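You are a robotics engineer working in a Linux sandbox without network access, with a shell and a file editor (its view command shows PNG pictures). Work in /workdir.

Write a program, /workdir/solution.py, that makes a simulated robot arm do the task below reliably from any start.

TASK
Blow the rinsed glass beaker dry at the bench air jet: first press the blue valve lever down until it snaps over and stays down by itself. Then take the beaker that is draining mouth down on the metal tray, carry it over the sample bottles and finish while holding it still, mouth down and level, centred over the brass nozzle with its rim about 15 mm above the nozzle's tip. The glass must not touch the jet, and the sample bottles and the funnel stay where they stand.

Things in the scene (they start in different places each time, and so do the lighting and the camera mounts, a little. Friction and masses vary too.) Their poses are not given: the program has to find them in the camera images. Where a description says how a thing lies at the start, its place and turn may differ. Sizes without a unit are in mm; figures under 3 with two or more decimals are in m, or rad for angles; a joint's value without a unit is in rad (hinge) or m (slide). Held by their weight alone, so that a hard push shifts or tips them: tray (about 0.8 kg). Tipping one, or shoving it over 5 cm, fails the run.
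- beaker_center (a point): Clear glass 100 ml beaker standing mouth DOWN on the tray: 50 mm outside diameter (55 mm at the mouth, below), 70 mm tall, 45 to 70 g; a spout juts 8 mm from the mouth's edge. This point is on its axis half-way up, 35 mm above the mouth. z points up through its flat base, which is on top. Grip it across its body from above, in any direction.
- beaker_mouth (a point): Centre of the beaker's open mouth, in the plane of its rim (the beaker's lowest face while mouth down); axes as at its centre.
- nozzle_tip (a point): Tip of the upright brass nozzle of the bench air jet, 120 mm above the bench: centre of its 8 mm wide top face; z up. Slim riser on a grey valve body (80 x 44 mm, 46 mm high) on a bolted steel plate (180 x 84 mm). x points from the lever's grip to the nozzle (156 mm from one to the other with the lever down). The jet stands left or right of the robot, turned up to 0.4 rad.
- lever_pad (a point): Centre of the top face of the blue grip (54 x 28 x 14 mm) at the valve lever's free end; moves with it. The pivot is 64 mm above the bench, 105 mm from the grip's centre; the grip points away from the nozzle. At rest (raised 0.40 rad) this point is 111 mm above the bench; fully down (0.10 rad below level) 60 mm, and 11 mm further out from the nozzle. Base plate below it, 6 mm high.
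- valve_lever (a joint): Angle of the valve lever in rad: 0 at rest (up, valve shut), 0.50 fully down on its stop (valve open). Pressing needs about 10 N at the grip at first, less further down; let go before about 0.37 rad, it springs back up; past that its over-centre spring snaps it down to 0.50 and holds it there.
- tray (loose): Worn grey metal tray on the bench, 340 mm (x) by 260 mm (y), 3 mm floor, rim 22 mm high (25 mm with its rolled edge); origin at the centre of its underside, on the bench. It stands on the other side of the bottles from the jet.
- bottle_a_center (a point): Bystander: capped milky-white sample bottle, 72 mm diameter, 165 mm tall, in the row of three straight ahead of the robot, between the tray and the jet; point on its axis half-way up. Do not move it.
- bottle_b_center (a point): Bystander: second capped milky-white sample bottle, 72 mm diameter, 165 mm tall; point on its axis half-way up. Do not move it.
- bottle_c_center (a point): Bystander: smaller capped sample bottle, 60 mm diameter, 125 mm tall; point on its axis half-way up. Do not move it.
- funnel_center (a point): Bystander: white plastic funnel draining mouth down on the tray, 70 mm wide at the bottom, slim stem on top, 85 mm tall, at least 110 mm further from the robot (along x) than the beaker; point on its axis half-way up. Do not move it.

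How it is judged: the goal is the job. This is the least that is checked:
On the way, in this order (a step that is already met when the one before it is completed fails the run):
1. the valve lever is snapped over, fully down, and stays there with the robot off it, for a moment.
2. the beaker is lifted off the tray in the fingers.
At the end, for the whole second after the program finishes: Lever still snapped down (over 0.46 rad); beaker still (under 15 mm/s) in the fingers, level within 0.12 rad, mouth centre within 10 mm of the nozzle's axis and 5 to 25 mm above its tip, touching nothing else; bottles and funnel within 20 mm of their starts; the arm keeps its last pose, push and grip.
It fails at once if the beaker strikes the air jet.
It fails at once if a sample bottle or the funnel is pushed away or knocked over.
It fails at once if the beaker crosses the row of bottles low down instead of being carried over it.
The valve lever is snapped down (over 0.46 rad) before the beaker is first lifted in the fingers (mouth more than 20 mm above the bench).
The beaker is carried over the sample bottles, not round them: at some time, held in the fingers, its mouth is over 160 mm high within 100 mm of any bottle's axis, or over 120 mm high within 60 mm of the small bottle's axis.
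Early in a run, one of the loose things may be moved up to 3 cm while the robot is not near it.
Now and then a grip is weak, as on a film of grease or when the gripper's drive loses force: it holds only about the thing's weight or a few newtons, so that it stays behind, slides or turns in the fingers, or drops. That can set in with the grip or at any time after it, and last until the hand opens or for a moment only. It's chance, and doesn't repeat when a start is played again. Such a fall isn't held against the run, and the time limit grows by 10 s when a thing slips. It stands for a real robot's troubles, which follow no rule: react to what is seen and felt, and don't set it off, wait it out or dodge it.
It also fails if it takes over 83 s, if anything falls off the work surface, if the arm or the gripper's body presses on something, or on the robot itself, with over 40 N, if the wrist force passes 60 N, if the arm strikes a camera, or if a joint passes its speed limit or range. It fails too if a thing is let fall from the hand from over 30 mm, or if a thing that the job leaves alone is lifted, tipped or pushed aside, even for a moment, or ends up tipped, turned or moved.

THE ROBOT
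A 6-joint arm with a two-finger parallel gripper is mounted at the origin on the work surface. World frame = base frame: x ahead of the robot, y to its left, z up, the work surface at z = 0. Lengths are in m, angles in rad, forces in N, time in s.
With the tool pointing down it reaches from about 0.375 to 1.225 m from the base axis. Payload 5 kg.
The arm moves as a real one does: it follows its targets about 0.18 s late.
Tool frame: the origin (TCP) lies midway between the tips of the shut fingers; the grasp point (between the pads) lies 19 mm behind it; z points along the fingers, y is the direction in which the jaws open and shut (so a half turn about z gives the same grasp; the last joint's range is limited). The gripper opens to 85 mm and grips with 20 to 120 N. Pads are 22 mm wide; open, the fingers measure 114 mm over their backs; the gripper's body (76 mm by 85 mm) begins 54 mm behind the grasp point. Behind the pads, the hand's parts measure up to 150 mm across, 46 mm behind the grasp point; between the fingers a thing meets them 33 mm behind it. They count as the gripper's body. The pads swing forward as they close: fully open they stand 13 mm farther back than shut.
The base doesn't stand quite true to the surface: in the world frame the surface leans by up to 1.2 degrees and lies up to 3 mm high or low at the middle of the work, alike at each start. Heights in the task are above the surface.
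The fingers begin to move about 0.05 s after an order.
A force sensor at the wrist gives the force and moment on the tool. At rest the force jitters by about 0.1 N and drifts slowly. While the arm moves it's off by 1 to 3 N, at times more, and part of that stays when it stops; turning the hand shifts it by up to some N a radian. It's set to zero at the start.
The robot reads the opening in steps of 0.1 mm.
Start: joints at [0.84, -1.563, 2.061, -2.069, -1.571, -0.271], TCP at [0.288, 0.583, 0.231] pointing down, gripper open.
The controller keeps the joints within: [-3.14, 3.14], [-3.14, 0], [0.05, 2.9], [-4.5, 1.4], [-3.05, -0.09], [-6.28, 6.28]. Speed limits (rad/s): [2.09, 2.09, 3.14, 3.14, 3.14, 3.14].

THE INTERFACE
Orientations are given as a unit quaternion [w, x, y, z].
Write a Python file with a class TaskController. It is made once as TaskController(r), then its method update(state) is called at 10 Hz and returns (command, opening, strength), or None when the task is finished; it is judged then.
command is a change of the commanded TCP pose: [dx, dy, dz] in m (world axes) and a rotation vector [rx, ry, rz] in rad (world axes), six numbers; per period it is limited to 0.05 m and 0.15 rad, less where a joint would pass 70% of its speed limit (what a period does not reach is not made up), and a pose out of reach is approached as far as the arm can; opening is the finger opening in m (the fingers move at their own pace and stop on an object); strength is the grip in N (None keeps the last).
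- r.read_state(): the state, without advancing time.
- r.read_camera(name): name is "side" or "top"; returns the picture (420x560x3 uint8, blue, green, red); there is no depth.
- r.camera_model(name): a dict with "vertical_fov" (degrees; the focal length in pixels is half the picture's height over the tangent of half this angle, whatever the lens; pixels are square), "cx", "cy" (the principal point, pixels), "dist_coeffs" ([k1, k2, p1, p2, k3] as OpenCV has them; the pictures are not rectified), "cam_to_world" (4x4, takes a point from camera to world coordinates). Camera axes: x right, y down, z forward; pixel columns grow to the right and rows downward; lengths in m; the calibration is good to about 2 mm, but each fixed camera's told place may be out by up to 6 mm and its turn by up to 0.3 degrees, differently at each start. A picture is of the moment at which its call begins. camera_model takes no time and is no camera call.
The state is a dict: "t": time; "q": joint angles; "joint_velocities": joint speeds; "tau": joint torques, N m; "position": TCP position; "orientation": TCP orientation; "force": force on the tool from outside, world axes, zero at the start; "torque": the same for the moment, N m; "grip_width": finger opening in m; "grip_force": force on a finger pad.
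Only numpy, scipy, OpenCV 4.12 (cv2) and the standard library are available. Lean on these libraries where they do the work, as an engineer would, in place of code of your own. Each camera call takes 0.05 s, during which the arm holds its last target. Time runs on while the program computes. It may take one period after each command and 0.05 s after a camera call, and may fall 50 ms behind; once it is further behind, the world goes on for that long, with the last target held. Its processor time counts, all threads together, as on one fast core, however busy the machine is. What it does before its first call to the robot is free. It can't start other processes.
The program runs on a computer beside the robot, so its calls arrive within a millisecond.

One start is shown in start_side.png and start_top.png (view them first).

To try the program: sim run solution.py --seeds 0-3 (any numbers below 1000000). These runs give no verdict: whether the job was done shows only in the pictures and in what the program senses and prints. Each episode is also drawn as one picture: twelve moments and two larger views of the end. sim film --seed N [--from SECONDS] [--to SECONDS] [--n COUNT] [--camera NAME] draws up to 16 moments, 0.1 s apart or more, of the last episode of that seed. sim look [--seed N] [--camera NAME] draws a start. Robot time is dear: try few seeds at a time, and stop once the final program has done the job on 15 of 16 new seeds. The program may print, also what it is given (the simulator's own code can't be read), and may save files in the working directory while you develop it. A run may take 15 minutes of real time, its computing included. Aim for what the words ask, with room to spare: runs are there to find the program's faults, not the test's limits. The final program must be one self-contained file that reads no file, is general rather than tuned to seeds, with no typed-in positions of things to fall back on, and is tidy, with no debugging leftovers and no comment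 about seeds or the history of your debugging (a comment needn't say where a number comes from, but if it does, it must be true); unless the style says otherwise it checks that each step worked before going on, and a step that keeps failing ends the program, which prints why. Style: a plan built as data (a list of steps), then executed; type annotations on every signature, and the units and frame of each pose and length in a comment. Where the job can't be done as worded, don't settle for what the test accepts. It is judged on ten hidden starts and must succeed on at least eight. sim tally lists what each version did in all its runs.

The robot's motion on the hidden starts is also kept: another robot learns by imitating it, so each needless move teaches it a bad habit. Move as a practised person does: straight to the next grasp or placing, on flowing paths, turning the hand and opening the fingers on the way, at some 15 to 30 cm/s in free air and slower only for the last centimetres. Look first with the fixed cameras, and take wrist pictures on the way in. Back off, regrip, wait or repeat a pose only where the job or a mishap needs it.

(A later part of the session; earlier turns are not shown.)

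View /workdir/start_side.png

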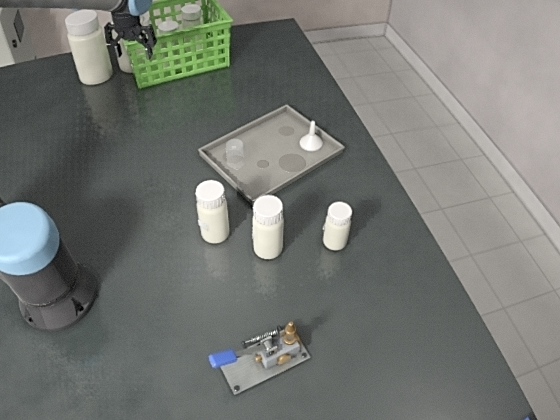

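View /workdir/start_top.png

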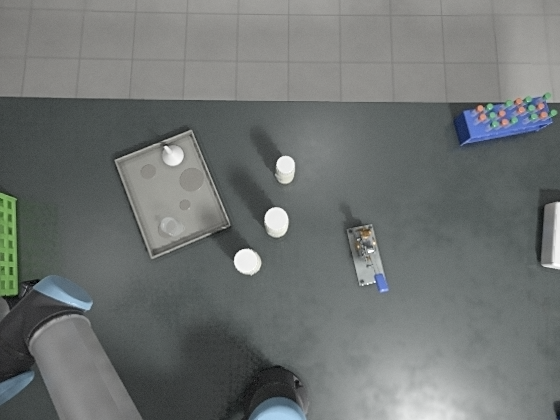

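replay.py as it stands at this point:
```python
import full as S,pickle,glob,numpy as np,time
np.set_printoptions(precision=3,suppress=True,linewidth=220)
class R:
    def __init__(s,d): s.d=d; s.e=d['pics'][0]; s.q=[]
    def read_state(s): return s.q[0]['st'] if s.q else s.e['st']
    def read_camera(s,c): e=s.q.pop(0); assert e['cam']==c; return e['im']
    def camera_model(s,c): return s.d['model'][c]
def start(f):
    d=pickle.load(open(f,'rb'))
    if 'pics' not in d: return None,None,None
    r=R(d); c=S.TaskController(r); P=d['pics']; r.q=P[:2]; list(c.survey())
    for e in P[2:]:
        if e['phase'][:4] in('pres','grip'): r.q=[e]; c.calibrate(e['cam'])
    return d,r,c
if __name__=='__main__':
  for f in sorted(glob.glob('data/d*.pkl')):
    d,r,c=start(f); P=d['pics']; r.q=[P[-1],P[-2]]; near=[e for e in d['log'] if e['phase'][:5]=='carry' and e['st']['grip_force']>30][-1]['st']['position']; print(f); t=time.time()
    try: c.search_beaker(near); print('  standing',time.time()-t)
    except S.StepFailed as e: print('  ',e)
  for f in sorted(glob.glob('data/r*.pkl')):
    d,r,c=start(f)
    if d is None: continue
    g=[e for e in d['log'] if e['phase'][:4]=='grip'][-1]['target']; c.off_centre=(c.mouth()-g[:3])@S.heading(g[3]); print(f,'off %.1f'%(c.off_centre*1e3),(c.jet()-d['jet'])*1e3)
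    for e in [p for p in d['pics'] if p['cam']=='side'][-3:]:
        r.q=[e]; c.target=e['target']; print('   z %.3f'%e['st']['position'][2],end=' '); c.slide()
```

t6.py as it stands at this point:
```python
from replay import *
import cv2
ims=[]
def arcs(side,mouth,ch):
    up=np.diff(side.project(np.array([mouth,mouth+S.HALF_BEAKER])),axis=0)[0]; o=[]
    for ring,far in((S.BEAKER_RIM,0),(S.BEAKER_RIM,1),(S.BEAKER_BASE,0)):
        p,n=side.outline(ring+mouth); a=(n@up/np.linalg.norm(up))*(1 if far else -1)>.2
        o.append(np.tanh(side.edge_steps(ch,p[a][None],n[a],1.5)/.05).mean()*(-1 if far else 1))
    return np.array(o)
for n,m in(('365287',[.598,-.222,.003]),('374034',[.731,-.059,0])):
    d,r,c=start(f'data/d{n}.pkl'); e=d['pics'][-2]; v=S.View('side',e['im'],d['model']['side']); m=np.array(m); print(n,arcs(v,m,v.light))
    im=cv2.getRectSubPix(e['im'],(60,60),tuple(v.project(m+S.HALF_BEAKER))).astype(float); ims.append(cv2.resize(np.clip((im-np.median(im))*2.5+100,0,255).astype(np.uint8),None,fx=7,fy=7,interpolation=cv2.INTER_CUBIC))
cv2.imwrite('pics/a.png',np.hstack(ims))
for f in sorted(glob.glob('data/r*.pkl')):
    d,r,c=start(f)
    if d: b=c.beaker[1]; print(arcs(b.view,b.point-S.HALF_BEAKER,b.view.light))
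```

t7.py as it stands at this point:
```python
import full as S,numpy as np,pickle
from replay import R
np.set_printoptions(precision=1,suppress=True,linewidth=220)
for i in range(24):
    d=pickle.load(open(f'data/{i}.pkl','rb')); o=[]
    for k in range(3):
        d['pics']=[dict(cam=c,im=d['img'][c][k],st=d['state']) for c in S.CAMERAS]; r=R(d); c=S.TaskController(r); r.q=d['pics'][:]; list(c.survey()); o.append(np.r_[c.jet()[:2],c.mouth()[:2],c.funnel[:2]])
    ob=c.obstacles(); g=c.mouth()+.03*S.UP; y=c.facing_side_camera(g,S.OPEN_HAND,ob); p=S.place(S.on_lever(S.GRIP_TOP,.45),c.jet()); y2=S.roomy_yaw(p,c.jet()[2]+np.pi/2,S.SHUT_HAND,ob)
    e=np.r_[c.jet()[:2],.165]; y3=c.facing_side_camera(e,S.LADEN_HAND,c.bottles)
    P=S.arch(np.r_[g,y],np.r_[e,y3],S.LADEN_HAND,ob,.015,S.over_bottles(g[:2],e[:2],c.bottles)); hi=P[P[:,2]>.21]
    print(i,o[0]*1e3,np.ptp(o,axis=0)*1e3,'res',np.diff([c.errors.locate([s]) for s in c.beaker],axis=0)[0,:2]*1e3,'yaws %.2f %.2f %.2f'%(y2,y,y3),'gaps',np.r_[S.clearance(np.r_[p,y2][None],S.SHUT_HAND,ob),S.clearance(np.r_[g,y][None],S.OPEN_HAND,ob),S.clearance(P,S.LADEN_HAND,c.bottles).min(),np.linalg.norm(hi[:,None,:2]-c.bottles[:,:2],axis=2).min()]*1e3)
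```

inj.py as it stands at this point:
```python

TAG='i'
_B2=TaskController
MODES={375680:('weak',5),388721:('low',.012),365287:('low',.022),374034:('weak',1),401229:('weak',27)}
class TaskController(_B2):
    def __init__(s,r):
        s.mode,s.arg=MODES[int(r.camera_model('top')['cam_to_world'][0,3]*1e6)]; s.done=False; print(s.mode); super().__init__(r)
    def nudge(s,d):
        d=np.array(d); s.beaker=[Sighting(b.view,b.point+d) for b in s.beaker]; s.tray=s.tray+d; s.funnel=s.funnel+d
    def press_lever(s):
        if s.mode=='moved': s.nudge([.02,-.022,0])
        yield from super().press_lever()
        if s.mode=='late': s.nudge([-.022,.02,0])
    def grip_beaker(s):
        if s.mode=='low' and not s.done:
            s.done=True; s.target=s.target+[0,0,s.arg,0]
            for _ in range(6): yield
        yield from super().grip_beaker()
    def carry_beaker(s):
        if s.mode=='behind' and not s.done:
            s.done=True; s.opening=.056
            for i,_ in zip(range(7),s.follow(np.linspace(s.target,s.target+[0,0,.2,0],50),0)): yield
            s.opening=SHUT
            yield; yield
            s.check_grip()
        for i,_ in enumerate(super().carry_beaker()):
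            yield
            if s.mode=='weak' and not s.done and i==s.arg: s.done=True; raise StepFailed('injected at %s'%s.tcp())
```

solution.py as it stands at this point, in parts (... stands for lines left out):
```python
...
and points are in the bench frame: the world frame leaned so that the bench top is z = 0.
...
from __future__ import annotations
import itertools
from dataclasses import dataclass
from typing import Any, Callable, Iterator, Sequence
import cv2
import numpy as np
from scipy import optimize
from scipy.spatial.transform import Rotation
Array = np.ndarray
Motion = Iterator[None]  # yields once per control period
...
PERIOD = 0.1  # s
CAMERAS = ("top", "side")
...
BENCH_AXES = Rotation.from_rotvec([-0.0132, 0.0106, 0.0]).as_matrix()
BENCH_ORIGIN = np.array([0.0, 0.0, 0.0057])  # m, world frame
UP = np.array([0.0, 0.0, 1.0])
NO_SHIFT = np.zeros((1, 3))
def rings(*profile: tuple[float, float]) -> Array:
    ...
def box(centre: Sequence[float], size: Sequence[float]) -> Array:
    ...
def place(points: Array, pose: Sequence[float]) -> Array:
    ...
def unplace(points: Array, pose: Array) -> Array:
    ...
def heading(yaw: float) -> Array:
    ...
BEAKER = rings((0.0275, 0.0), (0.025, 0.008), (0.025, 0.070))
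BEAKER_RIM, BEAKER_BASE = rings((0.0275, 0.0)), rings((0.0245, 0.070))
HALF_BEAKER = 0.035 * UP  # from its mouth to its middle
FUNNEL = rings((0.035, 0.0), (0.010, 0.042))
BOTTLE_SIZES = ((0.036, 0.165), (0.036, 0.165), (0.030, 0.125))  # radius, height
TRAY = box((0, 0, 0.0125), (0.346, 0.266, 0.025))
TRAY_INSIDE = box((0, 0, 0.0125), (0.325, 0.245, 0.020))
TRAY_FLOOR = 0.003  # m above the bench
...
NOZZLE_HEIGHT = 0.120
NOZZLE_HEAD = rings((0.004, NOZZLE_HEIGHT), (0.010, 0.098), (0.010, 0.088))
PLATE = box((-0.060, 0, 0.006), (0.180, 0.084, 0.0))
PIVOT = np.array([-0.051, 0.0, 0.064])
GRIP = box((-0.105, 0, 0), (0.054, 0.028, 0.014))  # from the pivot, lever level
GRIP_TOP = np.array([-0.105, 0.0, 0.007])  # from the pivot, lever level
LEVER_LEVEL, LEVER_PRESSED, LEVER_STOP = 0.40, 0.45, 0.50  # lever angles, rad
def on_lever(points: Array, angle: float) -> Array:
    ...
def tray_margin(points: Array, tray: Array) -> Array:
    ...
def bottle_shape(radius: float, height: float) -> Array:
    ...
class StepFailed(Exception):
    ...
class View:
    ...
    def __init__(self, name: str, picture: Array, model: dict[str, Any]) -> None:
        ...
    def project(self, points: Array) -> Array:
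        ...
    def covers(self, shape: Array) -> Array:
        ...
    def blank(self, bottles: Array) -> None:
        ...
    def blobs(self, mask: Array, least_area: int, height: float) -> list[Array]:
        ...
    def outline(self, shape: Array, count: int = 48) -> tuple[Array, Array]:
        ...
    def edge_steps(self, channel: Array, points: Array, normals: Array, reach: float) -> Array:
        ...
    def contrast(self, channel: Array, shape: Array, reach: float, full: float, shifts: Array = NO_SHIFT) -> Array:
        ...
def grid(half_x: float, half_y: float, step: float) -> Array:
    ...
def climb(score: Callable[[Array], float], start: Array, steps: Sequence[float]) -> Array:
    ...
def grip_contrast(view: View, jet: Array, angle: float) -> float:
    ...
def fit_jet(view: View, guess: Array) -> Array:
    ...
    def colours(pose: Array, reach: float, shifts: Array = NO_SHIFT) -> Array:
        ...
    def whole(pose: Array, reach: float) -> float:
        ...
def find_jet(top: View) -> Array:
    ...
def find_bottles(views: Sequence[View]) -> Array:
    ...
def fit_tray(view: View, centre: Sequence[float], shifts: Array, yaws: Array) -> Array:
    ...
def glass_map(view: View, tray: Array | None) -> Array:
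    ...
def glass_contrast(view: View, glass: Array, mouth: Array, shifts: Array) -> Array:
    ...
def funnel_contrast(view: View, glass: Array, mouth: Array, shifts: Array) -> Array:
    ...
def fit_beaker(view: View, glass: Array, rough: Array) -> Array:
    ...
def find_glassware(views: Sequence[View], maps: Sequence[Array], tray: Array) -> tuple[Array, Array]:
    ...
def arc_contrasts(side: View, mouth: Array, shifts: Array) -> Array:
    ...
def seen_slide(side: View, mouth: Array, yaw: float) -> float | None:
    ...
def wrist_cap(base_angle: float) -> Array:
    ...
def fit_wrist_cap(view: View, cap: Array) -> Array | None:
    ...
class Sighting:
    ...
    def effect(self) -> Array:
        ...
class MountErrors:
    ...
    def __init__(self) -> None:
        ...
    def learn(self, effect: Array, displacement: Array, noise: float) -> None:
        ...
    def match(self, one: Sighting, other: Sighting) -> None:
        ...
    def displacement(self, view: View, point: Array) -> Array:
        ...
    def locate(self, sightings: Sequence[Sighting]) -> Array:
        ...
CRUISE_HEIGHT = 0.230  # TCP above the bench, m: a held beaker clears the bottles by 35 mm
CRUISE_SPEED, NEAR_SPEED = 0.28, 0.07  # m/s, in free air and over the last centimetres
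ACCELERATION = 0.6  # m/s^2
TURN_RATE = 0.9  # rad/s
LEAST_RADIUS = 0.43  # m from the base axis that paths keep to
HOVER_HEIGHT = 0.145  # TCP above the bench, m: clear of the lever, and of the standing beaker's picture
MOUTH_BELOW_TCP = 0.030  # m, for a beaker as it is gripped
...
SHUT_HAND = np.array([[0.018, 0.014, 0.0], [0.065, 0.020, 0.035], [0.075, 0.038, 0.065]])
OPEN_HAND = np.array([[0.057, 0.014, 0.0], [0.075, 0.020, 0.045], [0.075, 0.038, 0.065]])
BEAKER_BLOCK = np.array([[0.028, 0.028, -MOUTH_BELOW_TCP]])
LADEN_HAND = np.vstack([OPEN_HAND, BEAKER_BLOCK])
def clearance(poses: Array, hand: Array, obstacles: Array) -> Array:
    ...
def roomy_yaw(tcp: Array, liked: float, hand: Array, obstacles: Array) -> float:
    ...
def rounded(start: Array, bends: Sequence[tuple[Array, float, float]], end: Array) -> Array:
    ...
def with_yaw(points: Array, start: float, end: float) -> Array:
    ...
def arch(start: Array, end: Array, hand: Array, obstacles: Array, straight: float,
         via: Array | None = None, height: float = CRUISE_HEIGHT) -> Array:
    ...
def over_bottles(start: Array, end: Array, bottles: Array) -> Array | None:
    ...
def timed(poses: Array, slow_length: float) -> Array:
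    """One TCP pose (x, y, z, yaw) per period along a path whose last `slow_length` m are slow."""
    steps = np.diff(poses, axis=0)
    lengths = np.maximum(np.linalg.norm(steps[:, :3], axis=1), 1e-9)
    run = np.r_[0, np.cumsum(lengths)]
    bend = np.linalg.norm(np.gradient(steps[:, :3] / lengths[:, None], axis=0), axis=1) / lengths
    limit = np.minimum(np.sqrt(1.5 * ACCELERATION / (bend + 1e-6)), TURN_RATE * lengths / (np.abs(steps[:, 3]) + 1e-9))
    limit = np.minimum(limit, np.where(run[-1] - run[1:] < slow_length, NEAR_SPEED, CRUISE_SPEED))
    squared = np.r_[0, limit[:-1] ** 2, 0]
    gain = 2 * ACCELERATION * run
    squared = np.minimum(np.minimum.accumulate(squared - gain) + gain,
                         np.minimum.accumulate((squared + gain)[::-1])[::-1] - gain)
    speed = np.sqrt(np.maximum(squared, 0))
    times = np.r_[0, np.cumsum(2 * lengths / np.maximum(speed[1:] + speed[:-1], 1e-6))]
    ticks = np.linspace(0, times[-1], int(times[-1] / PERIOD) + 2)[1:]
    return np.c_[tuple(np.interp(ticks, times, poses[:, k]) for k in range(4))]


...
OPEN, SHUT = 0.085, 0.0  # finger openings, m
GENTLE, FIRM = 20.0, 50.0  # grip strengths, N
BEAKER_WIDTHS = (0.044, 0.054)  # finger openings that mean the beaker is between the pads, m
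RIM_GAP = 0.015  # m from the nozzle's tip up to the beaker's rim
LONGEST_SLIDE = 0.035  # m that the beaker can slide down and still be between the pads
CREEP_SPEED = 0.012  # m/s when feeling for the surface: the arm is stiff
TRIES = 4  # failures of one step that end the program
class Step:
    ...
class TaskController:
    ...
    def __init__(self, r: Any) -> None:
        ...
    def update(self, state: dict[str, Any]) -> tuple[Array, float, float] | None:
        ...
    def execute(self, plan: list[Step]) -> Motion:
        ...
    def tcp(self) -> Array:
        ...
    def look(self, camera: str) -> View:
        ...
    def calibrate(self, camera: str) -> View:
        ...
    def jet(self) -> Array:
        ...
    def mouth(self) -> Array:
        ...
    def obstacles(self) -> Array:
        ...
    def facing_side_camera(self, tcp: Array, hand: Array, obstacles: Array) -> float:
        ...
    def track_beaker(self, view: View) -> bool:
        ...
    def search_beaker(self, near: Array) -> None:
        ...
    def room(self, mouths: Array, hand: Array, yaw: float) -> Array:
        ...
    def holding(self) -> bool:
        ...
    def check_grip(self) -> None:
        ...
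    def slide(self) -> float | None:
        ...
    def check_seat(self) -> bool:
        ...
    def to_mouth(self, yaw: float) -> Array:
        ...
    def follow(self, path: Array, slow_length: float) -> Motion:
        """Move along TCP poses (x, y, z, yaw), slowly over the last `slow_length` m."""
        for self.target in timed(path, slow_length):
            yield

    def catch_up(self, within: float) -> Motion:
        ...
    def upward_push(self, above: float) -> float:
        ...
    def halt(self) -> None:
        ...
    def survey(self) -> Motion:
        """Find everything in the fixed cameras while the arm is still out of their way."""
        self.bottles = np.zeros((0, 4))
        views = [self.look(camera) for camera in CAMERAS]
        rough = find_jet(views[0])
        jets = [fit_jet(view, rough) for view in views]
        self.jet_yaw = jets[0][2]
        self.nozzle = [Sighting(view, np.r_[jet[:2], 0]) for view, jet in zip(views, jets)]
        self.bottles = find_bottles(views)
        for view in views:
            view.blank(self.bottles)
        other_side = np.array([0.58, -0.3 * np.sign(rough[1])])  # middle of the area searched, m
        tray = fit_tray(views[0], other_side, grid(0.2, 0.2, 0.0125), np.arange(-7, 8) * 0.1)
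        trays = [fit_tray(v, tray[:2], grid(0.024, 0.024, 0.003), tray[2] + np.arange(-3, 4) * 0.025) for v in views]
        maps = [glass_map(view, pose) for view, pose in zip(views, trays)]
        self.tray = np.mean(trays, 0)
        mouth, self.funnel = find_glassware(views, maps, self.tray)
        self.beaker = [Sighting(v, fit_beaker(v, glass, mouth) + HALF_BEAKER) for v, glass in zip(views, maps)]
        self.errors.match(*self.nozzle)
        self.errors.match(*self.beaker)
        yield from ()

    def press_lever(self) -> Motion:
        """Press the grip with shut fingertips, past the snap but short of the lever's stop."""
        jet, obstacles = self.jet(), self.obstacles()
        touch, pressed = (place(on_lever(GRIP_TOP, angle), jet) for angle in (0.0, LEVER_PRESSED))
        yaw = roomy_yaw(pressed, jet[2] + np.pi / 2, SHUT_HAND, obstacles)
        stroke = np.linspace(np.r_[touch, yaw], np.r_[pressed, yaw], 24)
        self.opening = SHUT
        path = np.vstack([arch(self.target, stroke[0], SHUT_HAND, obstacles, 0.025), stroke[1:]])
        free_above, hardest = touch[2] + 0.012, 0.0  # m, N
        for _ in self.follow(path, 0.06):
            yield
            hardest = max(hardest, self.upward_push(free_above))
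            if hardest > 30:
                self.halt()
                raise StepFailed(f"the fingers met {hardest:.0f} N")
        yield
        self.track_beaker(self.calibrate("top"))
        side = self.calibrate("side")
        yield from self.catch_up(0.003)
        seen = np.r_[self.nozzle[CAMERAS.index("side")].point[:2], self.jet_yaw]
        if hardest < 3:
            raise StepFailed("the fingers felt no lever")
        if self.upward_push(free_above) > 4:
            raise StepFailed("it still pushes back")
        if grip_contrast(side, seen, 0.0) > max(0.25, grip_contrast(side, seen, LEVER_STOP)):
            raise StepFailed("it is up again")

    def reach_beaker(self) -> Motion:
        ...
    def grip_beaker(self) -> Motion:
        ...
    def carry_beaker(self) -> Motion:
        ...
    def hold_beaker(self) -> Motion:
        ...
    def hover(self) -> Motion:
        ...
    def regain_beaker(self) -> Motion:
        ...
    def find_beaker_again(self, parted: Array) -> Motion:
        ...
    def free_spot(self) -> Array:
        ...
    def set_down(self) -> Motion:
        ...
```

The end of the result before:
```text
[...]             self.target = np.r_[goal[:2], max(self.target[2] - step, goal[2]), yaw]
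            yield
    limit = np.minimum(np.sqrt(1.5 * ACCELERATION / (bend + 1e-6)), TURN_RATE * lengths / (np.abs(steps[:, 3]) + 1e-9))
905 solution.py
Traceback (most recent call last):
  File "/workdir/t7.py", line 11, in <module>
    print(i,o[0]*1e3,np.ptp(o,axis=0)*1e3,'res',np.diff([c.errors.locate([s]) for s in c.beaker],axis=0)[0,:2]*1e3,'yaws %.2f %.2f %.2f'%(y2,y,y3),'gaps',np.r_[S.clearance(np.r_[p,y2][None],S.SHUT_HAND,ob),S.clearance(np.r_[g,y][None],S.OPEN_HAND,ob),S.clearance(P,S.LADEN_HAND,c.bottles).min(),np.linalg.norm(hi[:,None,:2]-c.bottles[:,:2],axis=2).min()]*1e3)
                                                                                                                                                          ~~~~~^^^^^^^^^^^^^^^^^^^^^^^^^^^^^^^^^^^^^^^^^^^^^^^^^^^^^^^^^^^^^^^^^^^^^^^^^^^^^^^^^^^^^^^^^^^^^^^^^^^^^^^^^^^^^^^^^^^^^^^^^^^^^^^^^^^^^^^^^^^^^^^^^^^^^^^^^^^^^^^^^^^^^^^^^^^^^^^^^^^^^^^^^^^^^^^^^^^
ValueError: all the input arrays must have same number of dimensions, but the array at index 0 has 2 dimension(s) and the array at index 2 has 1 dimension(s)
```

```bash
cd /workdir; python3 - <<'E'
def rep(a,b):
    global s
    assert s.count(a)==1,a
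    s=s.replace(a,b)
s=open('solution.py').read()
rep('''        for self.target in timed(path, slow_length):
            yield
''','''        for pose in timed(path, slow_length):
            self.target = pose
            yield
''')
rep("        yield from ()\n","        yield from ()  # this step needs no motion\n")
rep('''        if hardest < 3:
''','''        up, down = (grip_contrast(side, seen, angle) for angle in (0.0, LEVER_STOP))
        if hardest < 3 and down < 0.25:
''')
rep("if grip_contrast(side, seen, 0.0) > max(0.25, grip_contrast(side, seen, LEVER_STOP)):","if up > max(0.25, down):")
rep('''    limit = np.minimum(np.sqrt(1.5 * ACCELERATION / (bend + 1e-6)), TURN_RATE * lengths / (np.abs(steps[:, 3]) + 1e-9))
    limit = np.minimum(limit, np.where(run[-1] - run[1:] < slow_length, NEAR_SPEED, CRUISE_SPEED))
    squared = np.r_[0, limit[:-1] ** 2, 0]
''','''    limit = np.min([np.where(run[-1] - run[1:] < slow_length, NEAR_SPEED, CRUISE_SPEED),
                    np.sqrt(1.5 * ACCELERATION / (bend + 1e-6)),
                    TURN_RATE * lengths / (np.abs(steps[:, 3]) + 1e-9)], 0)
    # Squared speed may change by at most 2 a s, which is enforced forwards and backwards.
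    squared = np.r_[0, limit[:-1] ** 2, 0]
''')
open('solution.py','w').write(s)
E
cp solution.py full.py; sed -i 's/S.SHUT_HAND,ob),S.clearance(np.r_\[g,y\]\[None\],S.OPEN_HAND,ob)/S.SHUT_HAND,ob).min(),S.clearance(np.r_[g,y][None],S.OPEN_HAND,ob).min()/' t7.py; python3 t7.py | sed 's/.*gaps//' | tr '\n' ' '; echo
cat > t8.py <<'E'
from replay import *
for f in sorted(glob.glob('data/r*.pkl')):
    d,r,c=start(f)
    if not d: continue
    e=[p for p in d['pics'] if p['cam']=='side' and p['phase'][:5]=='press'][0]; v=S.View('side',e['im'],d['model']['side']); seen=np.r_[c.nozzle[1].point[:2],c.jet_yaw]
    print('up/down %.2f %.2f'%(S.grip_contrast(v,seen,0),S.grip_contrast(v,seen,.5)),' at start %.2f %.2f'%tuple(S.grip_contrast(c.nozzle[1].view,seen,a) for a in(0,.5)))
E
python3 t8.py; sed -n '1,/^# -* the robot/p' solution.py
sed -i "s/^MODES=.*/MODES={401229:('weak',27),360795:('behind',0)}/; s/range(7),s.follow/range(5),s.follow/; s/\[0,0,.2,0\],50/[0,0,.07,0],50/; s/range(5),s.follow/range(9),s.follow/" inj.py; cat solution.py rec.py inj.py > dev.py; sim run dev.py --seeds 6-7
```

```text
 [66.2 82.5 31.3  7. ]  [ 66.2 105.3  34.9  33.4]  [66.2 53.7 30.8 13.1]  [66.2 62.2 34.3 39. ]  [66.2 88.8 32.2  2. ]  [66.2 38.4 31.  40.4]  [50.  57.  55.  44.5]  [66.2 36.5 31.3 22.3]  [66.2 59.9 33.8  3.5]  [59.3 83.4 34.6  7.2]  [66.2 37.4 33.  15.6]  [66.2 38.1 35.  40.9]  [66.2 37.1 32.6  2.1]  [66.2 53.  32.6 24.5]  [66.2 43.4 35.  37.8]  [ 66.2 125.   32.6  14.6]  [37.4 37.5 34.6 38.2]  [66.2 35.  35.   2.4]  [66.2 58.  33.6 44.3]  [66.2 78.4 32.8  7.3]  [66.2 86.5 35.  38.6]  [66.2 42.4 33.6 50. ]  [66.2 60.8 35.  34.8]  [66.2 74.4 30.3  8.2] 
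up/down -0.12 0.61  at start 0.77 -0.20
up/down -0.03 0.50  at start 0.57 -0.07
up/down -0.07 0.66  at start 0.73 -0.06
up/down -0.05 0.62  at start 0.65 -0.03
up/down -0.11 0.46  at start 0.51 -0.14
up/down -0.19 0.64  at start 0.67 -0.17
up/down -0.10 0.48  at start 0.59 -0.17
up/down -0.07 0.48  at start 0.59 -0.16
up/down -0.07 0.60  at start 0.61 -0.05
up/down -0.12 0.56  at start 0.71 -0.20
"""Open the bench air jet and hold the rinsed beaker over its nozzle.

Unless a comment says otherwise, lengths are in m, angles in rad, forces in N, times in s,
and points are in the bench frame: the world frame leaned so that the bench top is z = 0.
A flat pose is (x, y, yaw) in that frame. The hand always points down; its yaw is the
heading of the tool's x axis, so the jaws open at right angles to the yaw.
"""
from __future__ import annotations

import itertools
from dataclasses import dataclass
from typing import Any, Callable, Iterator, Sequence

import cv2
import numpy as np
from scipy import optimize
from scipy.spatial.transform import Rotation

Array = np.ndarray
Motion = Iterator[None]  # yields once per control period

cv2.setNumThreads(1)

# ------------------------------------------------------------------ work cell and shapes

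PERIOD = 0.1  # s
CAMERAS = ("top", "side")
# Bench top in the world frame, measured by touching it: z = 0.0057 - 0.0106 x - 0.0132 y.
BENCH_AXES = Rotation.from_rotvec([-0.0132, 0.0106, 0.0]).as_matrix()
BENCH_ORIGIN = np.array([0.0, 0.0, 0.0057])  # m, world frame
UP = np.array([0.0, 0.0, 1.0])
NO_SHIFT = np.zeros((1, 3))


def rings(*profile: tuple[float, float]) -> Array:
    """Points on a round upright body, from (radius, height) pairs in m, in its own frame."""
    turn = np.linspace(0, 2 * np.pi, 24, endpoint=False)
    return np.vstack([np.c_[r * np.cos(turn), r * np.sin(turn), np.full(24, z)] for r, z in profile])


def box(centre: Sequence[float], size: Sequence[float]) -> Array:
    """Corners of a box; centre and size in m, in its owner's frame."""
    return np.array(list(itertools.product((-0.5, 0.5), repeat=3))) * size + centre


def place(points: Array, pose: Sequence[float]) -> Array:
    """Bench-frame places (m) of points given in the frame of a thing at a flat pose."""
    cos, sin = np.cos(pose[2]), np.sin(pose[2])
    return points @ np.array([[cos, sin, 0], [-sin, cos, 0], [0, 0, 1]]) + [pose[0], pose[1], 0]


def unplace(points: Array, pose: Array) -> Array:
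    """The inverse of place: bench-frame points (m) in the frame of a thing at a flat pose."""
    return place(points - [pose[0], pose[1], 0], (0, 0, -pose[2]))


def heading(yaw: float) -> Array:
    """The level unit vector at this yaw (rad)."""
    return np.array([np.cos(yaw), np.sin(yaw), 0.0])


# Shapes in m, each in its own frame with the origin on its axis at its foot.
BEAKER = rings((0.0275, 0.0), (0.025, 0.008), (0.025, 0.070))
BEAKER_RIM, BEAKER_BASE = rings((0.0275, 0.0)), rings((0.0245, 0.070))
HALF_BEAKER = 0.035 * UP  # from its mouth to its middle
FUNNEL = rings((0.035, 0.0), (0.010, 0.042))
BOTTLE_SIZES = ((0.036, 0.165), (0.036, 0.165), (0.030, 0.125))  # radius, height
TRAY = box((0, 0, 0.0125), (0.346, 0.266, 0.025))
TRAY_INSIDE = box((0, 0, 0.0125), (0.325, 0.245, 0.020))
TRAY_FLOOR = 0.003  # m above the bench

# The jet's frame: origin on the bench under the nozzle, x from the grip to the nozzle; m.
NOZZLE_HEIGHT = 0.120
NOZZLE_HEAD = rings((0.004, NOZZLE_HEIGHT), (0.010, 0.098), (0.010, 0.088))
PLATE = box((-0.060, 0, 0.006), (0.180, 0.084, 0.0))
PIVOT = np.array([-0.051, 0.0, 0.064])
GRIP = box((-0.105, 0, 0), (0.054, 0.028, 0.014))  # from the pivot, lever level
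GRIP_TOP = np.array([-0.105, 0.0, 0.007])  # from the pivot, lever level
LEVER_LEVEL, LEVER_PRESSED, LEVER_STOP = 0.40, 0.45, 0.50  # lever angles, rad


def on_lever(points: Array, angle: float) -> Array:
    """Jet-frame places (m) of points fixed to the lever, at a lever angle in rad."""
    return Rotation.from_rotvec([0, LEVER_LEVEL - angle, 0]).apply(points) + PIVOT


def tray_margin(points: Array, tray: Array) -> Array:
    """How far (m) points lie inside the rim of a tray at this flat pose; negative outside."""
    return (TRAY.max(0) - np.abs(unplace(points, tray)))[..., :2].min(-1)


def bottle_shape(radius: float, height: float) -> Array:
    """Points on a capped bottle of this radius and height (m), in its own frame."""
    return rings((radius, 0.0), (radius, height - 0.03), (radius - 0.004, height))


class StepFailed(Exception):
    """A step did not work; the message says why."""


# ------------------------------------------------------------------------------- vision


class View:
    """One picture, as colour maps, with its camera's geometry in the bench frame."""

    def __init__(self, name: str, picture: Array, model: dict[str, Any]) -> None:
        self.name = name
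        focal = picture.shape[0] / 2 / np.tan(np.radians(model["vertical_fov"]) / 2)  # pixels
        self.matrix = np.array([[focal, 0, model["cx"]], [0, focal, model["cy"]], [0, 0, 1]])
        self.distortion = np.asarray(model["dist_coeffs"], float)
        pose = np.asarray(model["cam_to_world"])
        self.axes = BENCH_AXES.T @ pose[:3, :3]
        self.eye = (pose[:3, 3] - BENCH_ORIGIN) @ BENCH_AXES  # m
        blue, green, red = cv2.split(picture.astype(np.float32) + 4)
        self.light = cv2.GaussianBlur(np.log(blue + green + red), (0, 0), 0.6)
        self.tint = np.log((blue + green) / (2 * red))  # bench and glass high, tray low
        self.blue = (blue - red) / 100  # lever grip high, brass low

    def project(self, points: Array) -> Array:
        """Pixels of points (m); unlike cv2.projectPoints it spends no time on Jacobians."""
        local = (points - self.eye) @ self.axes
        x, y = local[..., 0] / local[..., 2], local[..., 1] / local[..., 2]
        k1, k2, p1, p2, k3 = self.distortion
        r2 = x * x + y * y
        gain = 1 + r2 * (k1 + r2 * (k2 + r2 * k3)) + 2 * (p1 * y + p2 * x)
        return np.stack([x * gain + p2 * r2, y * gain + p1 * r2], -1) * self.matrix[0, 0] + self.matrix[:2, 2]

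    def covers(self, shape: Array) -> Array:
        """Mask of the pixels that a convex shape (m) covers."""
        mask = np.zeros(self.light.shape, np.uint8)
        return cv2.fillConvexPoly(mask, cv2.convexHull(self.project(shape).round().astype(np.int32)), 1) > 0

    def blank(self, bottles: Array) -> None:
        """Blank out bottles (rows of x, y, radius, height in m), which could pass for glass."""
        for x, y, radius, height in bottles:
            mask = self.covers(bottle_shape(radius + 0.005, height + 0.003) + [x, y, 0])
            self.light[mask] = self.tint[mask] = np.nan

    def blobs(self, mask: Array, least_area: int, height: float) -> list[Array]:
        """Places (m) of a mask's small blobs, taken to lie at this height (m)."""
        _, _, stats, centres = cv2.connectedComponentsWithStats(mask.astype(np.uint8))
        places = []
        for area, centre in zip(stats[1:, cv2.CC_STAT_AREA], centres[1:]):
            if least_area <= area <= 400:
                ideal = cv2.undistortPoints(centre.reshape(1, 1, 2), self.matrix, self.distortion)
                ray = self.axes @ np.r_[ideal.ravel(), 1]
                places.append(self.eye + ray * (height - self.eye[2]) / ray[2])
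        return places

    def outline(self, shape: Array, count: int = 48) -> tuple[Array, Array]:
        """Evenly spaced points (m) on a convex shape's silhouette, and outward picture normals."""
        pixels = self.project(shape)
        order = cv2.convexHull(pixels.astype(np.float32), returnPoints=False)[:, 0]
        order = np.r_[order, order[0]]
        sides = np.diff(pixels[order], axis=0)
        lengths = np.linalg.norm(sides, axis=1)
        run = np.r_[0, np.cumsum(lengths)]
        at = (np.arange(count) + 0.5) / count * run[-1]
        i = np.searchsorted(run, at) - 1
        points = shape[order[i]] + np.diff(shape[order], axis=0)[i] * ((at - run[i]) / lengths[i])[:, None]
        return points, (sides[i] / lengths[i, None])[:, ::-1] * [1, -1]

    def edge_steps(self, channel: Array, points: Array, normals: Array, reach: float) -> Array:
        """Inside minus outside value, `reach` pixels either way of outline points (m); 0 where blanked."""
        pixels = self.project(points)
        inside, outside = (
            cv2.remap(channel, (pixels + side * reach * normals).astype(np.float32), None,
                      cv2.INTER_LINEAR, borderMode=cv2.BORDER_REPLICATE) for side in (-1, 1))
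        return np.nan_to_num(inside - outside, copy=False)

    def contrast(self, channel: Array, shape: Array, reach: float, full: float, shifts: Array = NO_SHIFT) -> Array:
        """How well (-1 to 1) a shape stands out of a colour map, at each shift (m).

        A step across the outline counts for little more once it exceeds `full`, so that
        glints and things in front cannot outvote the rest of the outline.
        """
        points, normals = self.outline(shape)
        return np.tanh(self.edge_steps(channel, points + shifts[:, None], normals, reach) / full).mean(1)


def grid(half_x: float, half_y: float, step: float) -> Array:
    """Level shifts (m) covering a rectangle about zero."""
    x, y = np.meshgrid(*(np.arange(-round(h / step), round(h / step) + 1) * step for h in (half_x, half_y)))
    return np.c_[x.ravel(), y.ravel(), np.zeros(x.size)]


def climb(score: Callable[[Array], float], start: Array, steps: Sequence[float]) -> Array:
    """The nearest maximum of a score; `steps` are first strides, in the units of `start`."""
    simplex = np.vstack([np.zeros(len(steps)), np.eye(len(steps))]) - 0.25
    best = optimize.minimize(lambda u: -score(start + u * steps), simplex[0], method="Nelder-Mead",
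                             options={"initial_simplex": simplex, "xatol": 0.08, "fatol": 1.0})
    return start + best.x * steps


def grip_contrast(view: View, jet: Array, angle: float) -> float:
    """How well the blue grip shows at this lever angle (rad), for a jet at this flat pose."""
    return float(view.contrast(view.blue, place(on_lever(GRIP, angle), jet), 2.0, 0.6)[0])


def fit_jet(view: View, guess: Array) -> Array:
    """The jet's flat pose as this one camera has it, from plate, grip and nozzle."""
    brass, grip = -view.blue, on_lever(GRIP, 0.0)

    def colours(pose: Array, reach: float, shifts: Array = NO_SHIFT) -> Array:
        return (view.contrast(view.blue, place(grip, pose), reach, 0.8, shifts)
                + 0.5 * view.contrast(brass, place(NOZZLE_HEAD, pose), reach, 0.5, shifts))

    def whole(pose: Array, reach: float) -> float:
        return float(colours(pose, reach)[0] + 2 * view.contrast(view.light, place(PLATE, pose), reach, 0.5)[0])

    near = grid(0.02, 0.02, 0.002)
    rough = guess + near[colours(guess, 2.0, near).argmax()]
    closer = climb(lambda pose: whole(pose, 2.0), rough, (0.004, 0.004, 0.04))
    return climb(lambda pose: whole(pose, 1.0), closer, (0.002, 0.002, 0.02))


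def find_jet(top: View) -> Array:
    """The jet's rough flat pose: a blue blob with a brass blob the right distance beyond it."""
    grip = on_lever(GRIP, 0.0).mean(0)
    poses = []
    for blue, brass in itertools.product(top.blobs(top.blue > 0.4, 50, grip[2]),
                                         top.blobs(top.blue < -0.25, 15, 0.075)):
        dx, dy, _ = brass - blue
        yaw = np.arctan2(dy, dx)
        if abs(np.hypot(dx, dy) + grip[0]) < 0.025 and abs(yaw) < 0.7:
            poses.append(np.r_[(blue - place(grip, (0, 0, yaw)))[:2], yaw])
    if not poses:
        raise StepFailed("the air jet is not to be seen")
    return max(poses, key=lambda pose: grip_contrast(top, pose, 0.0)
               + top.contrast(-top.blue, place(NOZZLE_HEAD, pose), 2.0, 0.5)[0])


def find_bottles(views: Sequence[View]) -> Array:
    """Rows of (x, y, radius, height) in m for the three bottles straight ahead of the robot."""
    middle, shifts = np.array([0.6, 0.0, 0.0]), grid(0.3, 0.12, 0.006)  # strip searched, m
    scores = {size: np.mean([v.contrast(v.light, bottle_shape(*size) + middle, 3.0, 0.4, shifts) for v in views], 0)
              for size in set(BOTTLE_SIZES)}
    missing, bottles = list(BOTTLE_SIZES), []
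    while missing:
        size = max(missing, key=lambda s: scores[s].max())
        if scores[size].max() < 0.4:
            raise StepFailed("a sample bottle is not to be seen")
        shift = shifts[scores[size].argmax()]
        bottles.append([*(middle + shift)[:2], *size])
        missing.remove(size)
        for score in scores.values():
            score[np.linalg.norm(shifts - shift, axis=1) < 0.06] = -1
    return np.array(bottles)


def fit_tray(view: View, centre: Sequence[float], shifts: Array, yaws: Array) -> Array:
    """The tray's flat pose: the best of these shifts (m) from `centre` (x, y) and yaws (rad)."""
    warmth = -view.tint
    scores = np.array([view.contrast(warmth, place(TRAY, (*centre, yaw)), 4.0, 0.08, shifts) for yaw in yaws])
    turn, shift = np.unravel_index(scores.argmax(), scores.shape)
    return np.r_[centre + shifts[shift, :2], yaws[turn]]


def glass_map(view: View, tray: Array | None) -> Array:
    """A map in which glass is high: for glass on a tray at this flat pose, or (None) on the bench."""
    if tray is None:
        return 0.25 * view.light
    inside = view.covers(place(TRAY_INSIDE, tray))
    return np.where(inside, view.tint, np.nanmedian(view.tint[inside]))


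def glass_contrast(view: View, glass: Array, mouth: Array, shifts: Array) -> Array:
    """How much (-1 to 1) each shift (m) from `mouth` looks like the standing beaker."""
    return (2 * view.contrast(glass, BEAKER + mouth, 3.0, 0.02, shifts)
            + view.contrast(view.light, BEAKER_BASE + mouth, 1.5, 0.05, shifts)) / 3


def funnel_contrast(view: View, glass: Array, mouth: Array, shifts: Array) -> Array:
    """How much (-1 to 1) each shift (m) from `mouth` looks like the funnel standing on the tray."""
    return (2 * view.contrast(view.light, FUNNEL + mouth, 2.5, 0.3, shifts)
            + view.contrast(glass, FUNNEL + mouth, 2.5, 0.02, shifts)) / 3


def fit_beaker(view: View, glass: Array, rough: Array) -> Array:
    """The standing beaker's mouth (m) as this one camera has it, within 14 mm of `rough`."""
    shifts = grid(0.014, 0.014, 0.001)
    score = (3 * view.contrast(glass, BEAKER + rough, 2.0, 0.04, shifts)
             + view.contrast(view.light, BEAKER + rough, 1.0, 0.06, shifts)
             + view.contrast(view.light, BEAKER_BASE + rough, 1.0, 0.06, shifts))
    return rough + shifts[score.argmax()]


def find_glassware(views: Sequence[View], maps: Sequence[Array], tray: Array) -> tuple[Array, Array]:
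    """Rough mouths (m) of beaker and funnel on a tray at this flat pose."""
    middle = np.r_[tray[:2], TRAY_FLOOR]
    shifts = place(grid(0.144, 0.108, 0.006), (0, 0, tray[2]))
    glassy, white = (np.mean([likeness(view, glass, middle, shifts) for view, glass in zip(views, maps)], 0)
                     for likeness in (glass_contrast, funnel_contrast))
    # Each looks a little like the other, so they are chosen as the best pair that stands apart.
    beakers, funnels = np.argsort(-glassy)[:150], np.argsort(-white)[:150]
    apart = np.linalg.norm(shifts[beakers, None] - shifts[funnels], axis=2) > 0.055
    pairs = (glassy[beakers, None] + white[funnels]) * apart
    i, j = np.unravel_index(pairs.argmax(), pairs.shape)
    if glassy[beakers[i]] < 0.3:
        raise StepFailed("the beaker is not to be seen on the tray")
    return middle + shifts[beakers[i]], middle + shifts[funnels[j]]


def arc_contrasts(side: View, mouth: Array, shifts: Array) -> Array:
    """How well (-1 to 1) three arcs of a mouth-down beaker show, at each shift (m) from `mouth`.

    Each layer of glass adds light, which makes steps at the rim's near arc, the rim's far arc and
    the base's near arc. The last two are reversed in a beaker that stands mouth up.
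    """
    upward = np.diff(side.project(np.array([mouth, mouth + HALF_BEAKER])), axis=0)[0]
    steps = []
    for ring, far in ((BEAKER_RIM, False), (BEAKER_RIM, True), (BEAKER_BASE, False)):
        points, normals = side.outline(ring + mouth)
        arc = (normals @ upward / np.linalg.norm(upward)) * (1 if far else -1) > 0.2
        step = side.edge_steps(side.light, points[arc] + shifts[:, None], normals[arc], 1.0)
        steps.append(np.tanh(step / 0.1).mean(1) * (-1 if far else 1))
    return np.array(steps)


def seen_slide(side: View, mouth: Array, yaw: float) -> float | None:
    """How far (m) the held beaker shows below where its `mouth` (m) should; None if it is too faint."""
    shifts = grid(0.024, 0.003, 0.001)
    slides = shifts[:, 0] + 0.012
    score = arc_contrasts(side, mouth, shifts[:, 1:2] * heading(yaw + np.pi / 2) - slides[:, None] * UP).mean(0)
    if score.max() < 0.42:
        return None
    in_place = score[(slides > -0.0055) & (slides < 0.0035)].max()  # the picture cannot tell these from 0
    return float(slides[score.argmax()]) if score.max() > in_place + 0.1 else 0.0


def wrist_cap(base_angle: float) -> Array:
    """Points (m from the TCP, bench axes) on the blue cap atop the wrist, at this first joint angle."""
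    cap = rings((0.0420, 0.3407), (0.0442, 0.3350), (0.0463, 0.3184))
    cap[:, 2] -= np.repeat([0.13, 0.13, 0.44], 24) * cap[:, 0]  # top and skirt slope away from the base
    return place(cap, (0, 0, base_angle)) @ BENCH_AXES


def fit_wrist_cap(view: View, cap: Array) -> Array | None:
    """The level shift (m) at which a camera shows the cap's points, or None if it is hidden."""
    pixels = view.project(cap)
    if pixels.min() < 8 or (pixels.max(0) > np.array(view.blue.shape[::-1]) - 8).any():
        return None
    shifts = grid(0.02, 0.02, 0.002)
    shifts = shifts[view.contrast(view.blue, cap, 3.0, 0.5, shifts).argmax()] + grid(0.003, 0.003, 0.0005)
    score = view.contrast(view.blue, cap, 2.0, 0.5, shifts)
    return shifts[score.argmax()] if score.max() > 0.3 else None


@dataclass
class Sighting:
    """Where one camera shows a point of known height, before its mounting error is taken off."""

    view: View
    point: Array  # m

    def effect(self) -> Array:
        """2 x 12: how far (x, y in m) the point seems displaced per unit of each mounting error."""
        ray = self.point - self.view.eye
        moved = np.hstack([np.eye(3), np.cross(np.eye(3), ray).T])
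        effect = np.zeros((2, 12))
        first = 6 * CAMERAS.index(self.view.name)
        effect[:, first:first + 6] = moved[:2] - np.outer(ray[:2] / ray[2], moved[2])
        return effect


class MountErrors:
    """Kalman estimate of each camera's error of place (3 values, m) and turn (3 values, rad)."""

    def __init__(self) -> None:
        self.mean = np.zeros(12)
        self.covariance = np.diag(np.tile([0.003] * 3 + [0.0025] * 3, 2) ** 2)

    def learn(self, effect: Array, displacement: Array, noise: float) -> None:
        """Take in one seen displacement (x, y in m) that is good to `noise` m."""
        spread = effect @ self.covariance @ effect.T + noise ** 2 * np.eye(2)
        gain = self.covariance @ effect.T @ np.linalg.inv(spread)
        self.mean = self.mean + gain @ (displacement[:2] - effect @ self.mean)
        self.covariance = self.covariance - gain @ effect @ self.covariance

    def match(self, one: Sighting, other: Sighting) -> None:
        """Learn from the same point seen by both cameras."""
        self.learn(one.effect() - other.effect(), one.point - other.point, 0.0025)

    def displacement(self, view: View, point: Array) -> Array:
        """The level shift (m) with which this camera shows a point."""
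        return np.r_[Sighting(view, point).effect() @ self.mean, 0]

    def locate(self, sightings: Sequence[Sighting]) -> Array:
        """The true place (m) of a point."""
        return np.mean([s.point - self.displacement(s.view, s.point) for s in sightings], 0)


# ------------------------------------------------------------------------ path planning

CRUISE_HEIGHT = 0.230  # TCP above the bench, m: a held beaker clears the bottles by 35 mm
CRUISE_SPEED, NEAR_SPEED = 0.28, 0.07  # m/s, in free air and over the last centimetres
ACCELERATION = 0.6  # m/s^2
TURN_RATE = 0.9  # rad/s
LEAST_RADIUS = 0.43  # m from the base axis that paths keep to
HOVER_HEIGHT = 0.145  # TCP above the bench, m: clear of the lever, and of the standing beaker's picture
MOUTH_BELOW_TCP = 0.030  # m, for a beaker as it is gripped

# The hand as stacked blocks: half length along the jaws, half width, underside above the TCP; m.
SHUT_HAND = np.array([[0.018, 0.014, 0.0], [0.065, 0.020, 0.035], [0.075, 0.038, 0.065]])
OPEN_HAND = np.array([[0.057, 0.014, 0.0], [0.075, 0.020, 0.045], [0.075, 0.038, 0.065]])
BEAKER_BLOCK = np.array([[0.028, 0.028, -MOUTH_BELOW_TCP]])
LADEN_HAND = np.vstack([OPEN_HAND, BEAKER_BLOCK])


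def clearance(poses: Array, hand: Array, obstacles: Array) -> Array:
    """Gaps (m): a row per TCP pose (x, y, z, yaw), a column per upright cylinder (x, y, radius, height)."""
    dx, dy = (obstacles[:, k] - poses[:, k, None] for k in (0, 1))
    cos, sin = np.cos(poses[:, 3:]), np.sin(poses[:, 3:])
    along, across = np.abs(dy * cos - dx * sin), np.abs(dx * cos + dy * sin)
    gaps = []
    for half_length, half_width, underside in hand:
        beside = np.hypot(np.maximum(along - half_length, 0), np.maximum(across - half_width, 0)) - obstacles[:, 2]
        gaps.append(np.maximum(beside, poses[:, 2:3] + underside - obstacles[:, 3]))
    return np.min(gaps, 0)


def roomy_yaw(tcp: Array, liked: float, hand: Array, obstacles: Array) -> float:
    """The yaw nearest to `liked` (rad) that leaves the hand room with its TCP here (m)."""
    turns = np.linspace(-np.pi / 2, np.pi / 2, 37)
    gaps = clearance(np.c_[np.tile(tcp, (len(turns), 1)), liked + turns], hand, obstacles).min(1)
    return float(liked + turns[(np.minimum(gaps, 0.035) - 0.004 * np.abs(turns)).argmax()])


def rounded(start: Array, bends: Sequence[tuple[Array, float, float]], end: Array) -> Array:
    """Points 2 mm apart along a polyline whose bends (corner, cut before, cut after; m) are rounded."""
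    u = np.linspace(0, 1, 40)[:, None]
    points = [start]
    for (corner, cut_in, cut_out), after in zip(bends, [bend[0] for bend in bends[1:]] + [end]):
        back, on = points[-1] - corner, after - corner
        first = back * min(1.0, cut_in / max(np.linalg.norm(back), 1e-9))
        last = on * min(1.0 if after is end else 0.5, cut_out / max(np.linalg.norm(on), 1e-9))
        points.extend(corner + (1 - u) ** 2 * first + u ** 2 * last)
    points = np.array([*points, end])
    run = np.r_[0, np.cumsum(np.linalg.norm(np.diff(points, axis=0), axis=1))]
    at = np.linspace(0, run[-1], int(run[-1] / 0.002) + 3)
    return np.c_[tuple(np.interp(at, run, points[:, k]) for k in range(3))]


def with_yaw(points: Array, start: float, end: float) -> Array:
    """TCP poses (x, y, z, yaw) along points (m), turning while the hand travels sideways."""
    run = np.r_[0, np.cumsum(np.linalg.norm(np.diff(points[:, :2], axis=0), axis=1) + 1e-4)]
    u = np.minimum(run / run[-1] / 0.9, 1)
    return np.c_[points, start + (end - start) * u * u * (3 - 2 * u)]


def arch(start: Array, end: Array, hand: Array, obstacles: Array, straight: float,
         via: Array | None = None, height: float = CRUISE_HEIGHT) -> Array:
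    """TCP poses (x, y, z, yaw) up, across and down, with the widest bends that clear the obstacles.

    It crosses at `height` (m), by way of `via` (x, y) if given; the last `straight` m go straight down.
    """
    chord = end[:2] - start[:2]
    if np.linalg.norm(chord) < 0.04:
        height = max(start[2], end[2])
    nearest = start[:2] + chord * np.clip(-start[:2] @ chord / max(chord @ chord, 1e-9), 0, 1)
    radius = np.linalg.norm(nearest)
    if via is None and radius < min(LEAST_RADIUS, np.linalg.norm(start[:2]), np.linalg.norm(end[:2])) - 0.01:
        via = nearest * (LEAST_RADIUS + 0.02) / radius
    rise, fall = height - start[2] - 0.02, height - end[2] - straight  # lengths that may be bent, m
    wanted = np.minimum(0.03, clearance(np.array([start, end]), hand, obstacles).min(0) - 0.002)
    widths = (0.2, 0.12, 0.07, 0.03, 0.01)
    for out, down in sorted(itertools.product(widths, widths), key=lambda pair: -pair[0] * pair[1]):
        bends = [(start[:2], rise, out), (via, 0.2, 0.2), (end[:2], down, fall)]
        bends = [(np.r_[xy, height], *cuts) for xy, *cuts in bends if xy is not None and min(cuts) > 0]
        poses = with_yaw(rounded(start[:3], bends, end[:3]), start[3], end[3])
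        if (clearance(poses[::3], hand, obstacles) >= wanted).all():
            break
    return poses


def over_bottles(start: Array, end: Array, bottles: Array) -> Array | None:
    """A point (x, y in m) to pass so as to go over a bottle; None if the straight way does."""
    chord = end - start
    nearest = start + np.clip((bottles[:, :2] - start) @ chord / (chord @ chord), 0, 1)[:, None] * chord
    gaps = np.linalg.norm(nearest - bottles[:, :2], axis=1)
    k = gaps.argmin()
    return None if gaps[k] < 0.05 else bottles[k, :2] + (nearest[k] - bottles[k, :2]) * 0.03 / gaps[k]


def timed(poses: Array, slow_length: float) -> Array:
    """One TCP pose (x, y, z, yaw) per period along a path whose last `slow_length` m are slow."""
    steps = np.diff(poses, axis=0)
    lengths = np.maximum(np.linalg.norm(steps[:, :3], axis=1), 1e-9)
    run = np.r_[0, np.cumsum(lengths)]
    bend = np.linalg.norm(np.gradient(steps[:, :3] / lengths[:, None], axis=0), axis=1) / lengths
    limit = np.min([np.where(run[-1] - run[1:] < slow_length, NEAR_SPEED, CRUISE_SPEED),
                    np.sqrt(1.5 * ACCELERATION / (bend + 1e-6)),
                    TURN_RATE * lengths / (np.abs(steps[:, 3]) + 1e-9)], 0)
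    # Squared speed may change by at most 2 a s, which is enforced forwards and backwards.
    squared = np.r_[0, limit[:-1] ** 2, 0]
    gain = 2 * ACCELERATION * run
    squared = np.minimum(np.minimum.accumulate(squared - gain) + gain,
                         np.minimum.accumulate((squared + gain)[::-1])[::-1] - gain)
    speed = np.sqrt(np.maximum(squared, 0))
    times = np.r_[0, np.cumsum(2 * lengths / np.maximum(speed[1:] + speed[:-1], 1e-6))]
    ticks = np.linspace(0, times[-1], int(times[-1] / PERIOD) + 2)[1:]
    return np.c_[tuple(np.interp(ticks, times, poses[:, k]) for k in range(4))]


# ---------------------------------------------------------------------------- the robot
seed 6: ran (22.11 s, 0.26 s of it while the program computed)
  peaks (forces smoothed over 0.04 s; joint_speed as a share of its limit): {'wrist_N': 18.52, 'joint_speed': 0.32}
  printed:
    weak
    10.9 s: could not carry the beaker: the grip is weak (6 N)
    Done: the beaker is held over the nozzle, seen in place.
    rec 401229 off -0.6 [-2.6, -1.1, 0.2, -0.4, 1.5, 0.9, -0.2, 2.8, 1.3, -0.5, -0.5, -0.1]
seed 7: ran (16.62 s, 0.28 s of it while the program computed)
  peaks (forces smoothed over 0.04 s; joint_speed as a share of its limit): {'wrist_N': 11.15, 'joint_speed': 0.32}
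  printed:
    behind
    9.3 s: could not carry the beaker: it is not between the pads (opening 35 mm)
    Done: the beaker is held over the nozzle, seen in place.
    rec 360795 off -0.0 [-3.0, -0.9, -1.5, -0.5, 1.7, 0.3, -3.0, 1.7, 0.6, 0.4, 1.8, 2.0]
seed 6 drawn, picture: /workdir/pics/film_57_6.png
seed 7 drawn, picture: /workdir/pics/film_57_7.png
2 run
```

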